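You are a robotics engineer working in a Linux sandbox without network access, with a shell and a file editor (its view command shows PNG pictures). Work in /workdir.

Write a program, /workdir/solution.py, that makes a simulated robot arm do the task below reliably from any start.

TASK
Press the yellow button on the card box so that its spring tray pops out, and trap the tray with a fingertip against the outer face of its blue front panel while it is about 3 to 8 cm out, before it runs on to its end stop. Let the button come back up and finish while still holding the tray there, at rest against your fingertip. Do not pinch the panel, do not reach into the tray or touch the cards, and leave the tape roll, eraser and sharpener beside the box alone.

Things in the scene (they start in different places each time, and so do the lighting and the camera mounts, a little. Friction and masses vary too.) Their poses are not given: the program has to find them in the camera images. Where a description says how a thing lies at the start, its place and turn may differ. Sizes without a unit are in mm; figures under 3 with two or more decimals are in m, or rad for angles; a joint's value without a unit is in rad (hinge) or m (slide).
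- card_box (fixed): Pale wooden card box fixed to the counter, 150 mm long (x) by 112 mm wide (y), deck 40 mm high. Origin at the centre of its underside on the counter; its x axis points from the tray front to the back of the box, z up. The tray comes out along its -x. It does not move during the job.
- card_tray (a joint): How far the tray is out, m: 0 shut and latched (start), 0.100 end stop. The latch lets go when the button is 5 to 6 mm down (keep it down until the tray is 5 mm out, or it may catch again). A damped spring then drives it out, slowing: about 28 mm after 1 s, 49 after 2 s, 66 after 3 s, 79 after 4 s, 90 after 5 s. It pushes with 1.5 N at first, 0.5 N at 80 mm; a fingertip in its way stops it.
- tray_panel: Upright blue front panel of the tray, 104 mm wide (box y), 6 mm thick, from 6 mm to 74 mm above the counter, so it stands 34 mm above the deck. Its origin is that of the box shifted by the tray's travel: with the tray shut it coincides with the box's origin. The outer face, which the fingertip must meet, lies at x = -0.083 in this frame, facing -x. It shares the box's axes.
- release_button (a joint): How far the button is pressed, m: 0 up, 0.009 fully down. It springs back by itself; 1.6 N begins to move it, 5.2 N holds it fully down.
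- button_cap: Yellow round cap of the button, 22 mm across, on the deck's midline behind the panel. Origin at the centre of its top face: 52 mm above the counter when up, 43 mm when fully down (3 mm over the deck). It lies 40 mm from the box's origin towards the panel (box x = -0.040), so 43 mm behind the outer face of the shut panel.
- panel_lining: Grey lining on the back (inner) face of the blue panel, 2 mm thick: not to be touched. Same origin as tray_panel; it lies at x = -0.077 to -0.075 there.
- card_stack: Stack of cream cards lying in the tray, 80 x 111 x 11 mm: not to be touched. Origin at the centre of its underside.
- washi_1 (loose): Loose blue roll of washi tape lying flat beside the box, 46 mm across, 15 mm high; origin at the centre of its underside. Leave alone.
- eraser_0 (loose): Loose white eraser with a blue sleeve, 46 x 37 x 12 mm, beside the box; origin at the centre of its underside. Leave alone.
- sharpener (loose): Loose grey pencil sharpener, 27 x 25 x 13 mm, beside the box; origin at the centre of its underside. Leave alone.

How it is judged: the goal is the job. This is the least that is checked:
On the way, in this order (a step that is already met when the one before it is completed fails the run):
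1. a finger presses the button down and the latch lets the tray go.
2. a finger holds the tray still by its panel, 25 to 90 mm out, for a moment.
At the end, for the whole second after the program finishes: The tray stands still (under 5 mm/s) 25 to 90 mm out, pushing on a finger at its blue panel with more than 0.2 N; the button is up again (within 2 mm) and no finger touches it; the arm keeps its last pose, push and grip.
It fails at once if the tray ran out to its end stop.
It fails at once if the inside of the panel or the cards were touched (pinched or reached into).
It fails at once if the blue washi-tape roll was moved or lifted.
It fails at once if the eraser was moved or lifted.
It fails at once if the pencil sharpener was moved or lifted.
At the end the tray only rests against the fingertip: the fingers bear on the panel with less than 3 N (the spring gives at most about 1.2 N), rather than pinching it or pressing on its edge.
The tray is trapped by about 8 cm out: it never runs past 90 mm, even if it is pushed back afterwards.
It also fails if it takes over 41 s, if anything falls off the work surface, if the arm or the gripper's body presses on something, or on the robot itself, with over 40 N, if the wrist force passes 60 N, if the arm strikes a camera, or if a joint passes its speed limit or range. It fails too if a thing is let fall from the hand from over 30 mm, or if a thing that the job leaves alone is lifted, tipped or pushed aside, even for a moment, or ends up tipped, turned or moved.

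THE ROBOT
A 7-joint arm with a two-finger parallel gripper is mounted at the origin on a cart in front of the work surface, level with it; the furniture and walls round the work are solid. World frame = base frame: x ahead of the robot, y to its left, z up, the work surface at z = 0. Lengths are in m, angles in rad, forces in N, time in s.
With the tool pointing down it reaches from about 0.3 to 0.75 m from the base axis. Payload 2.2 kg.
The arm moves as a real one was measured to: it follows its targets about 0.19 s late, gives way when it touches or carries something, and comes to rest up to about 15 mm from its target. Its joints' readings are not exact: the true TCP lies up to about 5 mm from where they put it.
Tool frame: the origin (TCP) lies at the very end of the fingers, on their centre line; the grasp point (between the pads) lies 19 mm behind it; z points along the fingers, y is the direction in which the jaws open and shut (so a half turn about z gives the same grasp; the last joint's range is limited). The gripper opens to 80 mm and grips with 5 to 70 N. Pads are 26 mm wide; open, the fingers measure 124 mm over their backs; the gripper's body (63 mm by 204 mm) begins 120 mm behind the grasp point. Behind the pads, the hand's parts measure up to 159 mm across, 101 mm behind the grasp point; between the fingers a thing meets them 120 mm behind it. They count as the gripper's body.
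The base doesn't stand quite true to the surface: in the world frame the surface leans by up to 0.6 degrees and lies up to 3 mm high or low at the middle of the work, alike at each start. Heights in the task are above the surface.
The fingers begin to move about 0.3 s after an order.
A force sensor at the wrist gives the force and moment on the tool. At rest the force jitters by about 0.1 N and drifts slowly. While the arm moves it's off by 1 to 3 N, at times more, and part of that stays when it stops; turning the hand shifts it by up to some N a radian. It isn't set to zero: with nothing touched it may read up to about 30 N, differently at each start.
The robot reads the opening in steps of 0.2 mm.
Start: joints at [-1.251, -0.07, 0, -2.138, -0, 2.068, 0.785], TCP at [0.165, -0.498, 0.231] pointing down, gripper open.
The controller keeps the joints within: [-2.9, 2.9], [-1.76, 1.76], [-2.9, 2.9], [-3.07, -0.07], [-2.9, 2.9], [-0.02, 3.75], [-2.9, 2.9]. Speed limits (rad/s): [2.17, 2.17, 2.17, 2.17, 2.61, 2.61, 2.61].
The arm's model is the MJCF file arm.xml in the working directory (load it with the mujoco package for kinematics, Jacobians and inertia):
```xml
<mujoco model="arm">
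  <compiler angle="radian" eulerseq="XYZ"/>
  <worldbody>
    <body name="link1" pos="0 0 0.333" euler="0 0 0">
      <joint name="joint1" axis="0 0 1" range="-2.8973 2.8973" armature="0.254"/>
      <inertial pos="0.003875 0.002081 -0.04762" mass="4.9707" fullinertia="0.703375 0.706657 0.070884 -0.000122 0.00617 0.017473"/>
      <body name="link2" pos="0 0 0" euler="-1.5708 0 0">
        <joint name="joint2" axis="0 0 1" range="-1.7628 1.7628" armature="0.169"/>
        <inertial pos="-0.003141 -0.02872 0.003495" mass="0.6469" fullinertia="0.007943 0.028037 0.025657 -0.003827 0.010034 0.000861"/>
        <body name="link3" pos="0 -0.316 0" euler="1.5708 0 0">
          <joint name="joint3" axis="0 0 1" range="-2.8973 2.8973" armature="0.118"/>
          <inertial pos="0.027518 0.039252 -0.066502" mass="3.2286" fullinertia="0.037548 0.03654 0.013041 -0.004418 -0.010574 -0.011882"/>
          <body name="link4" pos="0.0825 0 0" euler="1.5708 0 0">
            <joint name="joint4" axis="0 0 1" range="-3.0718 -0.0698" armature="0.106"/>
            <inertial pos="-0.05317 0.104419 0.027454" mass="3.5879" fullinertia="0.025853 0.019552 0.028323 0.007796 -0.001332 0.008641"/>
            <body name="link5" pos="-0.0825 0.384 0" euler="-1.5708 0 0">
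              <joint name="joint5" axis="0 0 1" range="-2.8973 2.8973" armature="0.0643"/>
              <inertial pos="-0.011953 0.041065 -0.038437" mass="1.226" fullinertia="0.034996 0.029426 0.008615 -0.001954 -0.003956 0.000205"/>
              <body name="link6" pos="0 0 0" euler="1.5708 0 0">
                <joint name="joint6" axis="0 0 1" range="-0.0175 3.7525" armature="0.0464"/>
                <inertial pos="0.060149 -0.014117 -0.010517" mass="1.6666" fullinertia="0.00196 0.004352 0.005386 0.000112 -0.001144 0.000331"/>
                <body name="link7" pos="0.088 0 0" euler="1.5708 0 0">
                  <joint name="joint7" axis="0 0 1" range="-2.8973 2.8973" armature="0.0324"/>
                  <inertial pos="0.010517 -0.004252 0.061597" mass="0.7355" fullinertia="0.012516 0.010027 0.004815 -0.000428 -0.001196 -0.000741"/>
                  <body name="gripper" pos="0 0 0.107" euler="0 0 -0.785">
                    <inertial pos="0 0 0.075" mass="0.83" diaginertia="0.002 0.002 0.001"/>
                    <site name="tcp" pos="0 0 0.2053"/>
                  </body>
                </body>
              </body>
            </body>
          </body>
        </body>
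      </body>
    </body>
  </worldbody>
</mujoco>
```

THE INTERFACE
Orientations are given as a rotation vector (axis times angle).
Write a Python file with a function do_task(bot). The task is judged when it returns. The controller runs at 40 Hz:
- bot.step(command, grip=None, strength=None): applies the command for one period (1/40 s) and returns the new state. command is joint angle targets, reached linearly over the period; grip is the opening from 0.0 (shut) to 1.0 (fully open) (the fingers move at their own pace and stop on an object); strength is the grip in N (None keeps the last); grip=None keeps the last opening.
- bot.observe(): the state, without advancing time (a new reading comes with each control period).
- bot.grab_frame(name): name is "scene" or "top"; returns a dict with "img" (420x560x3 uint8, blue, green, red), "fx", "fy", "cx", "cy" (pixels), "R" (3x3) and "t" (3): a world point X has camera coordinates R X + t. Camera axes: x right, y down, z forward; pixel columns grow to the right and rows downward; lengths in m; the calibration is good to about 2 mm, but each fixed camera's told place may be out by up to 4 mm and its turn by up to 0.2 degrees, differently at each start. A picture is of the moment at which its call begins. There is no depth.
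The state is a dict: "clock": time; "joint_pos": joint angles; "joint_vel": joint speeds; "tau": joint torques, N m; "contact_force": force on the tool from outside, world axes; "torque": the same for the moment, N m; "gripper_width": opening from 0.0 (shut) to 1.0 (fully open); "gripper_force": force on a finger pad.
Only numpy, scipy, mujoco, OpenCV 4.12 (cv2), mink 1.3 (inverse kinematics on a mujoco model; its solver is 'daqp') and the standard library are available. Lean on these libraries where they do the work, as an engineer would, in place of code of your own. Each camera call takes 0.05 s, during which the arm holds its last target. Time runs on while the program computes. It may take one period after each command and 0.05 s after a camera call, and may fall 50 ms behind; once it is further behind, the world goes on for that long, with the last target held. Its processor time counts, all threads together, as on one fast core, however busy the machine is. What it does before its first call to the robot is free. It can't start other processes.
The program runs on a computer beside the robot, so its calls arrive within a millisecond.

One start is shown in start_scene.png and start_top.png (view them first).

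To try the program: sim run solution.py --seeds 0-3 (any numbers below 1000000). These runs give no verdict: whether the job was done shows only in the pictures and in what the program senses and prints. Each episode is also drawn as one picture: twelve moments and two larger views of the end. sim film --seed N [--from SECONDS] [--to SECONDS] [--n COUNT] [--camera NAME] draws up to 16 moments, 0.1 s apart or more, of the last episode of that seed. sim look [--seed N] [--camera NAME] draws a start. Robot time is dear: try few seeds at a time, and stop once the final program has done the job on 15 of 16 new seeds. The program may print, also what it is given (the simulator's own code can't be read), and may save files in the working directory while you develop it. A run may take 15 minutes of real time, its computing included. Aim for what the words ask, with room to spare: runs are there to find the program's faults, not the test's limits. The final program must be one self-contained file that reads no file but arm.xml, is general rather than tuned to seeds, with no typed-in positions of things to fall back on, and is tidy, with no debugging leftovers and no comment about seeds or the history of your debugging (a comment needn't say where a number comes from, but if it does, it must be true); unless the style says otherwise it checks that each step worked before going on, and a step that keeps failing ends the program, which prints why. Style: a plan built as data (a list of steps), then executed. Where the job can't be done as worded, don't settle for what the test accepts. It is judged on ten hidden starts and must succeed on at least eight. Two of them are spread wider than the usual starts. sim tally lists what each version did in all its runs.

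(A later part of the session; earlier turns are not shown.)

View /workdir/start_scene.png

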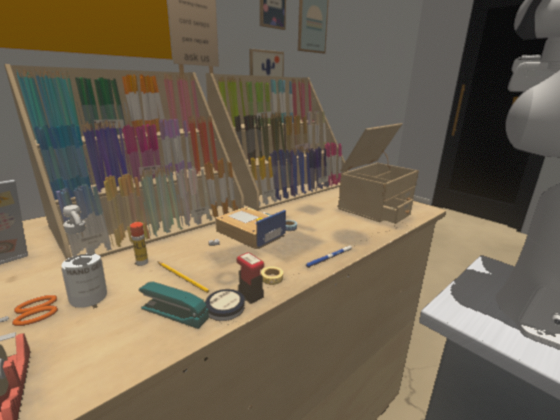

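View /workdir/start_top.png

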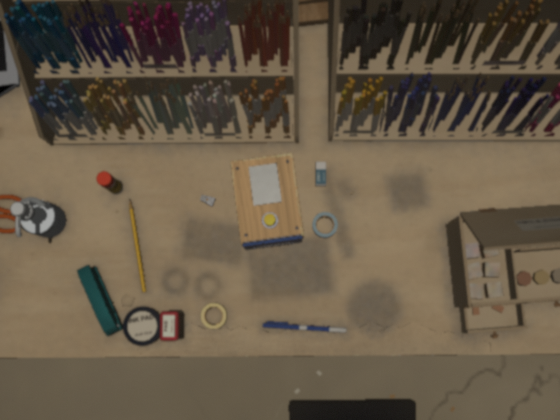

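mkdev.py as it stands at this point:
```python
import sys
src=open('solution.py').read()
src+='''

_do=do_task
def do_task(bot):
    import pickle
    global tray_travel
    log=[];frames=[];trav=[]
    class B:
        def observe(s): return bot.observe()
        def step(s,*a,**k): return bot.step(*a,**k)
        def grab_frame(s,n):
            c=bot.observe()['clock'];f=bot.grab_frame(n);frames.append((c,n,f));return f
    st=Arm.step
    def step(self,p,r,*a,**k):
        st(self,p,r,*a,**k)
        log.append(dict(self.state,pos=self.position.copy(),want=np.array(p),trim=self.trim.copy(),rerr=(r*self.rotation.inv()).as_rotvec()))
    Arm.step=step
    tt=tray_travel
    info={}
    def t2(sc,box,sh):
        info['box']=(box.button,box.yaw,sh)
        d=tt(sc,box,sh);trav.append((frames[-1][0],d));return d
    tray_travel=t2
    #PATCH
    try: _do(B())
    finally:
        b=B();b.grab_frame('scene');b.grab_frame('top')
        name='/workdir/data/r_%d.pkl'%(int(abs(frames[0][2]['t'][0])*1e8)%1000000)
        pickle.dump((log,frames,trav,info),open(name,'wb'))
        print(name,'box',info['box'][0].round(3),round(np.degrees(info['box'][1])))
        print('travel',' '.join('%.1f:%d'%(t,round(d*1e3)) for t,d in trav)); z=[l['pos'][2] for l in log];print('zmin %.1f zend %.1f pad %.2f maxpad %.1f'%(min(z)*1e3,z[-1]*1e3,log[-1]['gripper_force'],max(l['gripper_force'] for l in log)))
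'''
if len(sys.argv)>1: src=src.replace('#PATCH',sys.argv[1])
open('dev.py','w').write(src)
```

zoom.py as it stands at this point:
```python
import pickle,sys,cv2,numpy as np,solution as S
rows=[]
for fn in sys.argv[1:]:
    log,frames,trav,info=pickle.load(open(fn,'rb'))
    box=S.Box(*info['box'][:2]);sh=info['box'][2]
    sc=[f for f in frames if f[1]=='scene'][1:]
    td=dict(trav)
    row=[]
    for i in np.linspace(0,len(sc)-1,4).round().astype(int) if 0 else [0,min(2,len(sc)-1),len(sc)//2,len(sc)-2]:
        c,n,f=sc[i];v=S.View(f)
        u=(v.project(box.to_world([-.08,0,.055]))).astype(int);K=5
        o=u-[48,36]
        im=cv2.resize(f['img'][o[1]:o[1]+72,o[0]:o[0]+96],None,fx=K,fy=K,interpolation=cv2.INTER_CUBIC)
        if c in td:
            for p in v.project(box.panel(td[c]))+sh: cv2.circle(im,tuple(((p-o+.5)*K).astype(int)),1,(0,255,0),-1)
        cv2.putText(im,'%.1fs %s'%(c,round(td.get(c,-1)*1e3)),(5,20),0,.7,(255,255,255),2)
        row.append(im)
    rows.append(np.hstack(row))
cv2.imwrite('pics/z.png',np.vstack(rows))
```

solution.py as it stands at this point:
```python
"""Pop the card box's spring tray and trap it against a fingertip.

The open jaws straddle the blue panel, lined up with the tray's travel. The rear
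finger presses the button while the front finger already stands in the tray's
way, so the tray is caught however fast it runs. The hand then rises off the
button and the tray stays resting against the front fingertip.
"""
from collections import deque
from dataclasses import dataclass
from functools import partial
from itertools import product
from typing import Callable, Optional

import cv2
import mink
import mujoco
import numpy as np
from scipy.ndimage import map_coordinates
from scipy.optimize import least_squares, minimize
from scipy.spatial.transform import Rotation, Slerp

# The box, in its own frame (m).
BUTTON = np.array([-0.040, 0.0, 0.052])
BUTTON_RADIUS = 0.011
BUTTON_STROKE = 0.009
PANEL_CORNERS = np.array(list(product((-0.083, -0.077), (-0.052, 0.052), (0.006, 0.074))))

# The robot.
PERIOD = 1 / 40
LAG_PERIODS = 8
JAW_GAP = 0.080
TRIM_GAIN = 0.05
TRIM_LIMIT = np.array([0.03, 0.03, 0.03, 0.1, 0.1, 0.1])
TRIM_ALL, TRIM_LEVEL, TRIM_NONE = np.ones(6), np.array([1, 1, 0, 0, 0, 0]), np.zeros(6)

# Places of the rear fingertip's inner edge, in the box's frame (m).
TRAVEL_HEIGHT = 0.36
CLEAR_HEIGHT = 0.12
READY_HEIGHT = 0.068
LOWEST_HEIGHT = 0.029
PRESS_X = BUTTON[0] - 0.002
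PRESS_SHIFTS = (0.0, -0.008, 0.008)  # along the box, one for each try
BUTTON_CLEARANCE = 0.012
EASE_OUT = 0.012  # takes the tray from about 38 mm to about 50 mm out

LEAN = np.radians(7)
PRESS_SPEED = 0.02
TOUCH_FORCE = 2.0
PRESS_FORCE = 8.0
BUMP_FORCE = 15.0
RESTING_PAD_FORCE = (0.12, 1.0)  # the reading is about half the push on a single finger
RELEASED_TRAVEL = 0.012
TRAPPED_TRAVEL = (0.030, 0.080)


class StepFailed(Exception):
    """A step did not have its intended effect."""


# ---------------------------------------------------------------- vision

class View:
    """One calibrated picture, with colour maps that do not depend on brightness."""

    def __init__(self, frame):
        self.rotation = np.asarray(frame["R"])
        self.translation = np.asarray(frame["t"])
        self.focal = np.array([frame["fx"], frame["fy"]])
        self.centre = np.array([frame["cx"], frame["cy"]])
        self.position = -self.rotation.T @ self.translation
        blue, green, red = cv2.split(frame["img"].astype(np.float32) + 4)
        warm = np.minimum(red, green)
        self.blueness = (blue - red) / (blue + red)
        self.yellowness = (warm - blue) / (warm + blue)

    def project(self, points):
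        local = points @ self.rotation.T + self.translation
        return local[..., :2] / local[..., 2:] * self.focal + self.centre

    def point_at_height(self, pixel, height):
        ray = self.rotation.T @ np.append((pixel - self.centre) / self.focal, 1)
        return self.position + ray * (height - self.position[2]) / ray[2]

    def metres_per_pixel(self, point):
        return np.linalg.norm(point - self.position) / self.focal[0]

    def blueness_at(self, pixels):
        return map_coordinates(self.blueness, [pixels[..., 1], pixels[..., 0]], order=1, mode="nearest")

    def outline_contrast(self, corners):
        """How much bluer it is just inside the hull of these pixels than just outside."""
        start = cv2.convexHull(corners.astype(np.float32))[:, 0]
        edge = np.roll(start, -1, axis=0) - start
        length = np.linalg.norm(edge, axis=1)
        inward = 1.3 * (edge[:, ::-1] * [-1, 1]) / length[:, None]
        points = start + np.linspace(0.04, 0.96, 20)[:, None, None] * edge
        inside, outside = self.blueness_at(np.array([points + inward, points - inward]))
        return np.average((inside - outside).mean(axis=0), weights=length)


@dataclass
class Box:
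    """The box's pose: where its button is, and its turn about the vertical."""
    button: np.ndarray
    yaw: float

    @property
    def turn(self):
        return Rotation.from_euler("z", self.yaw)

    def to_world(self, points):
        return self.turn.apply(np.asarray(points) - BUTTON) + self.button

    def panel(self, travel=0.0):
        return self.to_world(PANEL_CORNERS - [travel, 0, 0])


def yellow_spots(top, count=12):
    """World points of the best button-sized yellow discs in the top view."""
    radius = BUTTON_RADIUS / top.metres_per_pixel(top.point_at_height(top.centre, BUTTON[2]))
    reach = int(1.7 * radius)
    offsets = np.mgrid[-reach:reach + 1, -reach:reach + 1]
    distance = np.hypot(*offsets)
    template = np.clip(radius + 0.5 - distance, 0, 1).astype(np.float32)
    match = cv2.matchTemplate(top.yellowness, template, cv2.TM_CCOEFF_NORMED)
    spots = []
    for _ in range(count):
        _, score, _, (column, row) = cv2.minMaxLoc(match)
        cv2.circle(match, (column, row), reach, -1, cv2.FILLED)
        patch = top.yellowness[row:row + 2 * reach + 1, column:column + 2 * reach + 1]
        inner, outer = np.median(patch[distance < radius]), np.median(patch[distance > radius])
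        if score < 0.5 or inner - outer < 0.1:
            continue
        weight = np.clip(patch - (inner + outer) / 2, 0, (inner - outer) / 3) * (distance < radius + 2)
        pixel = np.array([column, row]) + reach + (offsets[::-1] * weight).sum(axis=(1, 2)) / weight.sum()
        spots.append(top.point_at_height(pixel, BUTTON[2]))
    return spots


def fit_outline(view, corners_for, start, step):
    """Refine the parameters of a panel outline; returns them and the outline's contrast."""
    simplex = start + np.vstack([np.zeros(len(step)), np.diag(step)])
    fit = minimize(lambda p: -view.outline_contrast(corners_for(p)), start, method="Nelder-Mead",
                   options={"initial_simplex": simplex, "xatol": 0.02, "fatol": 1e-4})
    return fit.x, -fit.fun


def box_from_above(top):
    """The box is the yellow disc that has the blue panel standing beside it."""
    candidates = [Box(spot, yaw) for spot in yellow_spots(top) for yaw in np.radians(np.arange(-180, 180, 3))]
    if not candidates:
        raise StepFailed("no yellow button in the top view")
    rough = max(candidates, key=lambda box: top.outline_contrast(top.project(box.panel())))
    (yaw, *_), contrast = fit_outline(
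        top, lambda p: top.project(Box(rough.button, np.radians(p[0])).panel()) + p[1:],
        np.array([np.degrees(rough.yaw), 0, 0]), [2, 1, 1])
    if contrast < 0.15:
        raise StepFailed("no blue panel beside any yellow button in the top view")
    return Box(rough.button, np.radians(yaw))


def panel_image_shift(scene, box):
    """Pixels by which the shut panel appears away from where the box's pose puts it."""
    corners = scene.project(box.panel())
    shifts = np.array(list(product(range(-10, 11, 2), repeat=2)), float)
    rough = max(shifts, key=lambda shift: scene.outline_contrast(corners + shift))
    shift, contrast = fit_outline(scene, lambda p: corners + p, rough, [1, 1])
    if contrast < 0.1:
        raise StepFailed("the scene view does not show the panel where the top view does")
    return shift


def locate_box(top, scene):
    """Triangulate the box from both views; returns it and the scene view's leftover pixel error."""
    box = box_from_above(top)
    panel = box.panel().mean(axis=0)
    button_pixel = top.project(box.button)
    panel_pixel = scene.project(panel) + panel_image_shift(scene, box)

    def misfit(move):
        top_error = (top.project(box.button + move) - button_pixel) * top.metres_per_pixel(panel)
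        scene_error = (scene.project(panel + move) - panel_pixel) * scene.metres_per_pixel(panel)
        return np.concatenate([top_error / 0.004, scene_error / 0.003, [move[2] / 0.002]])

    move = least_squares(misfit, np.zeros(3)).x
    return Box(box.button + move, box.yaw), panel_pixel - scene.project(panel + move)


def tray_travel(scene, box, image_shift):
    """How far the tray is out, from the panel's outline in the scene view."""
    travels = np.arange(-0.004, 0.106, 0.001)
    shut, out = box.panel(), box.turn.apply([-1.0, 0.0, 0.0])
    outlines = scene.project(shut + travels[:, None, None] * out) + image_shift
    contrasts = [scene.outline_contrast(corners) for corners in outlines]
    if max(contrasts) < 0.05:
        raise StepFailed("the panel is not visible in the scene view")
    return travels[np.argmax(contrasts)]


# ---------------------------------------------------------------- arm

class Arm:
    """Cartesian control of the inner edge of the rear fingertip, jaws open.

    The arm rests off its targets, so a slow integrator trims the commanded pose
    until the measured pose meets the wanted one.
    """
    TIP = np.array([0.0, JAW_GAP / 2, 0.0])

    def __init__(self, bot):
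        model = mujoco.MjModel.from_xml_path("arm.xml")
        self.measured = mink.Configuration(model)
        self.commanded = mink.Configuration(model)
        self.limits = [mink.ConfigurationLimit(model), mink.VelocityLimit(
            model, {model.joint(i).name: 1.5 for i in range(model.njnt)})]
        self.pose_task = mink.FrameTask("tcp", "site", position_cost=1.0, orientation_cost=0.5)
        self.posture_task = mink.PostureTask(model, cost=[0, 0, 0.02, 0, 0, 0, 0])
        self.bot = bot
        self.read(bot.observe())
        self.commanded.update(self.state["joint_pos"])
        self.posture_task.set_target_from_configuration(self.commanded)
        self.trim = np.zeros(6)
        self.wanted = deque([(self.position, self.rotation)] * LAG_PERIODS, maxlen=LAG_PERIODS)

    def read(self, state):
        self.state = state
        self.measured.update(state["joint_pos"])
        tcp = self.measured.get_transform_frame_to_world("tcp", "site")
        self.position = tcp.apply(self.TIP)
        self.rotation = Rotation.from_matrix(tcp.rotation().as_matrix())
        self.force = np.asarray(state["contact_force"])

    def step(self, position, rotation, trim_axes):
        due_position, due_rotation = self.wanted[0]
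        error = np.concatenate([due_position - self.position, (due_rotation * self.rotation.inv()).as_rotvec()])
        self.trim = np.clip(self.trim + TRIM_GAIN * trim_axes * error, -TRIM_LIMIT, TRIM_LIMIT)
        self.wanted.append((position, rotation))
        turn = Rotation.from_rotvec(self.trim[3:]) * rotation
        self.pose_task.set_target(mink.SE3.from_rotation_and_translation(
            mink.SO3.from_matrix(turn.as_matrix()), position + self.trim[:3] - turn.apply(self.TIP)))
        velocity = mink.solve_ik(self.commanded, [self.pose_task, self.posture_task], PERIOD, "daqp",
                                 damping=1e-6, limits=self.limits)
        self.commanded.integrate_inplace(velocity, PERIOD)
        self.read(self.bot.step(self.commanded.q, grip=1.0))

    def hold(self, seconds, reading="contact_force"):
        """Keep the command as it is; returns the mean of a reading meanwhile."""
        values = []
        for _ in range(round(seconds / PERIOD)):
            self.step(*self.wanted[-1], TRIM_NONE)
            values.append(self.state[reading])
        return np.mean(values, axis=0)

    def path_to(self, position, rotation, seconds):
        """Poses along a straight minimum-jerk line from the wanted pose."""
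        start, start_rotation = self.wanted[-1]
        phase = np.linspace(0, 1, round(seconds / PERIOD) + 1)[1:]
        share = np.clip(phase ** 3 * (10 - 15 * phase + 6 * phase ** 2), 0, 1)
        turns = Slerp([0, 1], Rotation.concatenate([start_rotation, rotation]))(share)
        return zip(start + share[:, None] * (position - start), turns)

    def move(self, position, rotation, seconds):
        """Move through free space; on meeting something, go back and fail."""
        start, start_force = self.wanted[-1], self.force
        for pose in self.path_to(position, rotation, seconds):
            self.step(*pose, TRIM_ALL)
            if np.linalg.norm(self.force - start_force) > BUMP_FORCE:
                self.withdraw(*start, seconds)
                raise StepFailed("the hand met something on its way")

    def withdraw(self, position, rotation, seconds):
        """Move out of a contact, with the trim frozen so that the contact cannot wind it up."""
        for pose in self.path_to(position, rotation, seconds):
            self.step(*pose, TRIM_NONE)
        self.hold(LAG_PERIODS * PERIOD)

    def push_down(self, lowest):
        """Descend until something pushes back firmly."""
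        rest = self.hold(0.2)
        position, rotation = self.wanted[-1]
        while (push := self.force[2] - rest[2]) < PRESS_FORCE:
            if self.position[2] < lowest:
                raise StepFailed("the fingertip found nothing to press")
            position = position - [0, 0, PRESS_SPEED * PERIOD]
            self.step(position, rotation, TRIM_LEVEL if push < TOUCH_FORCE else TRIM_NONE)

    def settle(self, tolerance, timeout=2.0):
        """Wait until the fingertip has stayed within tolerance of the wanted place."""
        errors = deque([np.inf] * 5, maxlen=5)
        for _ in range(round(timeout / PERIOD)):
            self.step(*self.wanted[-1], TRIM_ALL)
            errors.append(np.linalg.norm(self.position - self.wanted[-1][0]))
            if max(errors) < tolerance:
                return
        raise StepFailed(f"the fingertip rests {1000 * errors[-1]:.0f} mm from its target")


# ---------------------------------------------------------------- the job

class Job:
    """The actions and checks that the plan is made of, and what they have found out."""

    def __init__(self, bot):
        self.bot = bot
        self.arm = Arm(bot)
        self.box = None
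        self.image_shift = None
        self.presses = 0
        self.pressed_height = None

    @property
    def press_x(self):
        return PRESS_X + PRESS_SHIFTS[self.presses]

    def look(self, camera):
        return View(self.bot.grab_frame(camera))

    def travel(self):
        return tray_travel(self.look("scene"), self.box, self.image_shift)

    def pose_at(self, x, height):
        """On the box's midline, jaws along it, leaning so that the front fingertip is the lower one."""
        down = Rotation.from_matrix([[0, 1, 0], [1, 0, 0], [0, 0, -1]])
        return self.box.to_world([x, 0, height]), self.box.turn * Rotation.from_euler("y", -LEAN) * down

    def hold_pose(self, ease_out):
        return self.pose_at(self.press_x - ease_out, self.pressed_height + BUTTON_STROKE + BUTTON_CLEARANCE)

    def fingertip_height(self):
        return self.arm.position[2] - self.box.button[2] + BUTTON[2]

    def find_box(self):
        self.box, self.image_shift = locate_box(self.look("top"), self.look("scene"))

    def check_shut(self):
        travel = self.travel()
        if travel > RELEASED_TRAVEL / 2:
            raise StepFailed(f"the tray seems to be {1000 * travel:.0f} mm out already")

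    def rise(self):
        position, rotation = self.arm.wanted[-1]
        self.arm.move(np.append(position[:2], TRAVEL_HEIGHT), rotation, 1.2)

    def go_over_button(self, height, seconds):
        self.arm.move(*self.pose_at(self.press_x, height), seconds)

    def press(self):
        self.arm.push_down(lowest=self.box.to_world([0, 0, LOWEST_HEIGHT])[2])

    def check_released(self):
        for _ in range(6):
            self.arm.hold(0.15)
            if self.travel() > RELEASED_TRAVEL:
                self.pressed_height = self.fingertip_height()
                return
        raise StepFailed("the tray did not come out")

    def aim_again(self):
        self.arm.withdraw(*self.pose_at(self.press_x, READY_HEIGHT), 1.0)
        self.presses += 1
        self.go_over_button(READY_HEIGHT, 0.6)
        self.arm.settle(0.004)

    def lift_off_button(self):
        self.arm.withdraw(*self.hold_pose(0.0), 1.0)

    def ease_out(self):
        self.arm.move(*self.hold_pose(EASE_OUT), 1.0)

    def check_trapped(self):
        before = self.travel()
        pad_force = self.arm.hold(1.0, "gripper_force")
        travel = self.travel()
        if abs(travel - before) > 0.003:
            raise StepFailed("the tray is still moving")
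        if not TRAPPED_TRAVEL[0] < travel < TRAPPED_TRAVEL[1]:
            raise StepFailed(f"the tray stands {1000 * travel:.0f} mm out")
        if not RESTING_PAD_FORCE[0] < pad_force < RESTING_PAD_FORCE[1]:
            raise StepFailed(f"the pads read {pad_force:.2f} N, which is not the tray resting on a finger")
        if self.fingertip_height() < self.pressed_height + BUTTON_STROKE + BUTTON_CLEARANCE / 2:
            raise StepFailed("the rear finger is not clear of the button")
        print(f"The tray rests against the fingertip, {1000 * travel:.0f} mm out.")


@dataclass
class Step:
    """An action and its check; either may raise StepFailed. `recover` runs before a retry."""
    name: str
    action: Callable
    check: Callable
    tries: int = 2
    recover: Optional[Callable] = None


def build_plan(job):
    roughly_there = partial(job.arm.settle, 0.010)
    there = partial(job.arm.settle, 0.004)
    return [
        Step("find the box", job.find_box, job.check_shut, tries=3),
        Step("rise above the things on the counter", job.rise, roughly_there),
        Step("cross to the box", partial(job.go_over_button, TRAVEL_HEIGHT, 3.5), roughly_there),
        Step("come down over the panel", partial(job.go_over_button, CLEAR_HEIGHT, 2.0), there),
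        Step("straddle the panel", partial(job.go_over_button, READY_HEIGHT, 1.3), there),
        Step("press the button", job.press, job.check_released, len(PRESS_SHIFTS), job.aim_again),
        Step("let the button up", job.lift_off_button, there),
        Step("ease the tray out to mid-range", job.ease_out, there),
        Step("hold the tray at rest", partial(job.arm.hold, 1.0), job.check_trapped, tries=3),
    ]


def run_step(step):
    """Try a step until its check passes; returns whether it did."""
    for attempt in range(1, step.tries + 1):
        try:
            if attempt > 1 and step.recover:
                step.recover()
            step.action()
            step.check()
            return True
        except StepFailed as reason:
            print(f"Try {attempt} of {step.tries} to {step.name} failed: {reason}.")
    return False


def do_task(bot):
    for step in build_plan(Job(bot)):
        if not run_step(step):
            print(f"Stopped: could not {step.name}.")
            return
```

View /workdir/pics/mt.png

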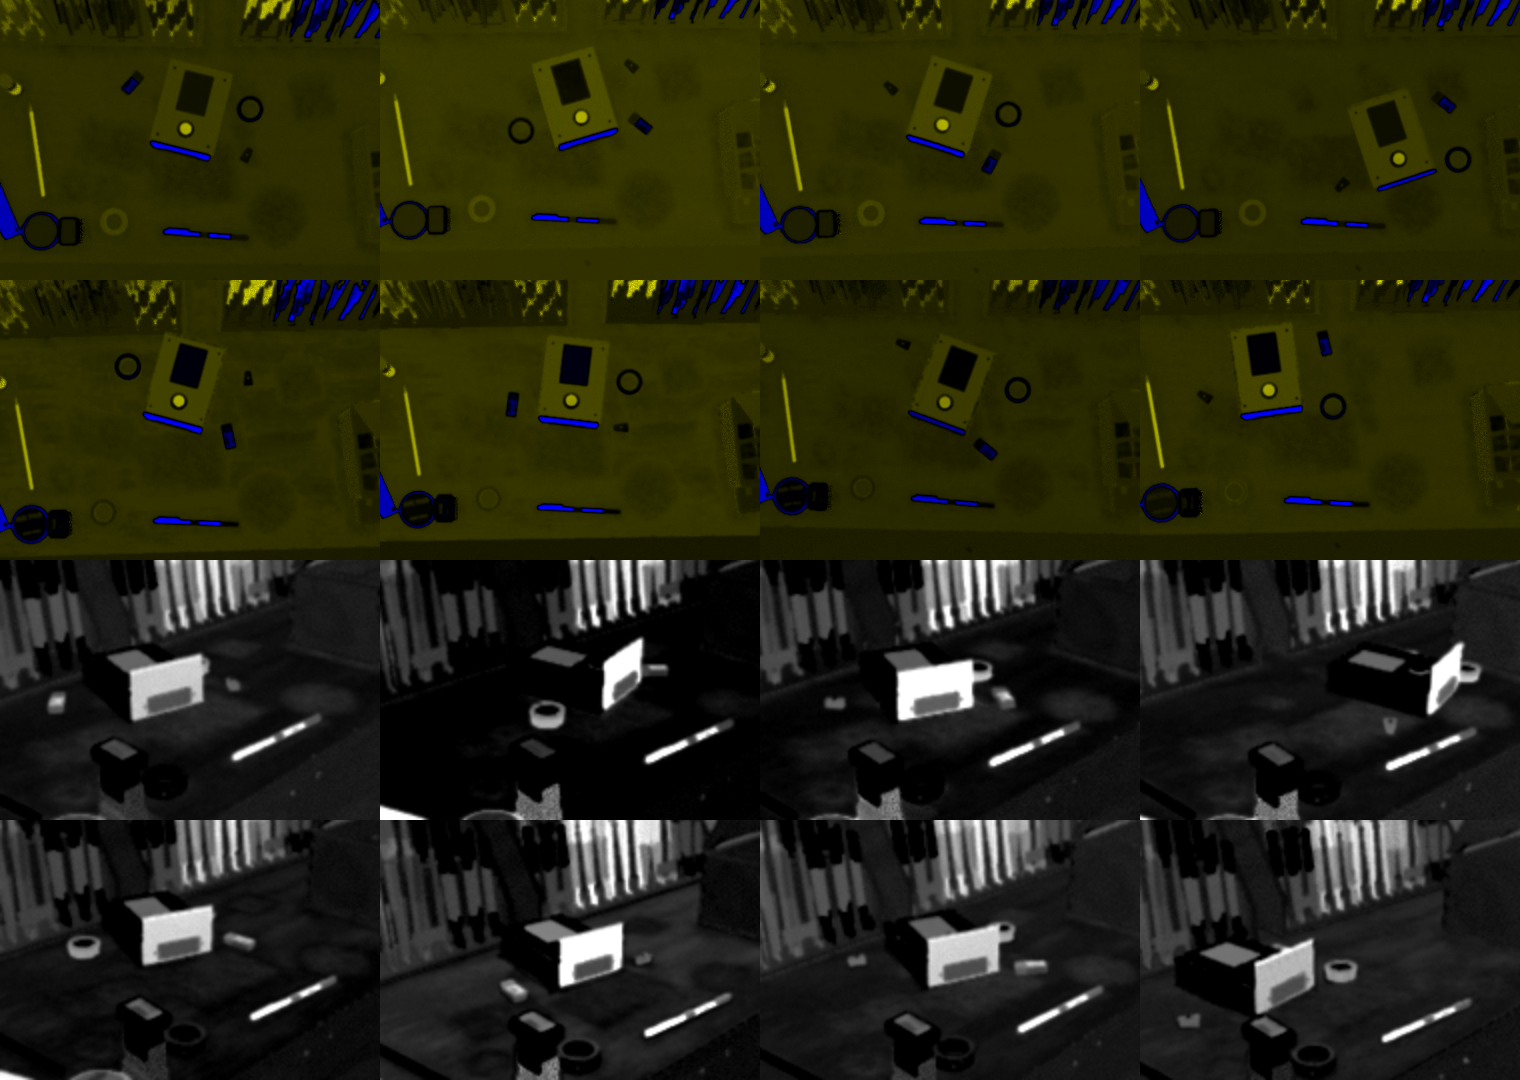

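```bash
cd /workdir; sim look --seed 63 --camera top; ls pics | grep -c look; sed -i 's/if contrast < 0.15:/if contrast < 0.1:/' solution.py; python mkdev.py; sim run dev.py --seeds 53,45,52,39 | tee out.txt; python zoom.py $(grep -o 'data/r_[0-9]*.pkl' out.txt)
```

View /workdir/pics/z.png

```text
picture: /workdir/pics/look_63.png
63
seed 53: ran (17.42 s)
  peaks (forces smoothed over 0.04 s; joint_speed as a share of its limit): {'wrist_N': 9.95, 'joint_speed': 0.55}
  printed:
    The tray rests against the fingertip, 51 mm out.
    /workdir/data/r_980149.pkl box [0.519 0.175 0.051] 0
    travel 0.1:0 10.8:18 14.9:51 16.0:51
    zmin 43.2 zend 65.7 pad 0.44 maxpad 4.5
seed 45: ran (17.55 s)
  peaks (forces smoothed over 0.04 s; joint_speed as a share of its limit): {'wrist_N': 11.01, 'joint_speed': 0.49}
  printed:
    The tray rests against the fingertip, 49 mm out.
    /workdir/data/r_266231.pkl box [0.551 0.127 0.051] -6
    travel 0.1:0 10.8:19 15.1:49 16.1:49
    zmin 43.4 zend 66.1 pad 0.45 maxpad 5.0
seed 52: ran (17.6 s)
  peaks (forces smoothed over 0.04 s; joint_speed as a share of its limit): {'wrist_N': 10.54, 'joint_speed': 0.49}
  printed:
    The tray rests against the fingertip, 53 mm out.
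    /workdir/data/r_912981.pkl box [0.552 0.102 0.051] -43
    travel 0.1:-1 10.8:18 15.1:53 16.1:53
    zmin 44.0 zend 66.1 pad 0.43 maxpad 4.8
seed 39: ran (17.47 s)
  peaks (forces smoothed over 0.04 s; joint_speed as a share of its limit): {'wrist_N': 9.48, 'joint_speed': 0.44}
  printed:
    The tray rests against the fingertip, 47 mm out.
    /workdir/data/r_212794.pkl box [0.559 0.061 0.053] -24
    travel 0.1:0 10.8:13 15.0:47 16.0:47
    zmin 43.6 zend 66.3 pad 0.45 maxpad 4.3
seed 39 drawn, picture: /workdir/pics/film_16_39.png
seed 45 drawn, picture: /workdir/pics/film_16_45.png
seed 52 drawn, picture: /workdir/pics/film_16_52.png
seed 53 drawn, picture: /workdir/pics/film_16_53.png
4 run
```

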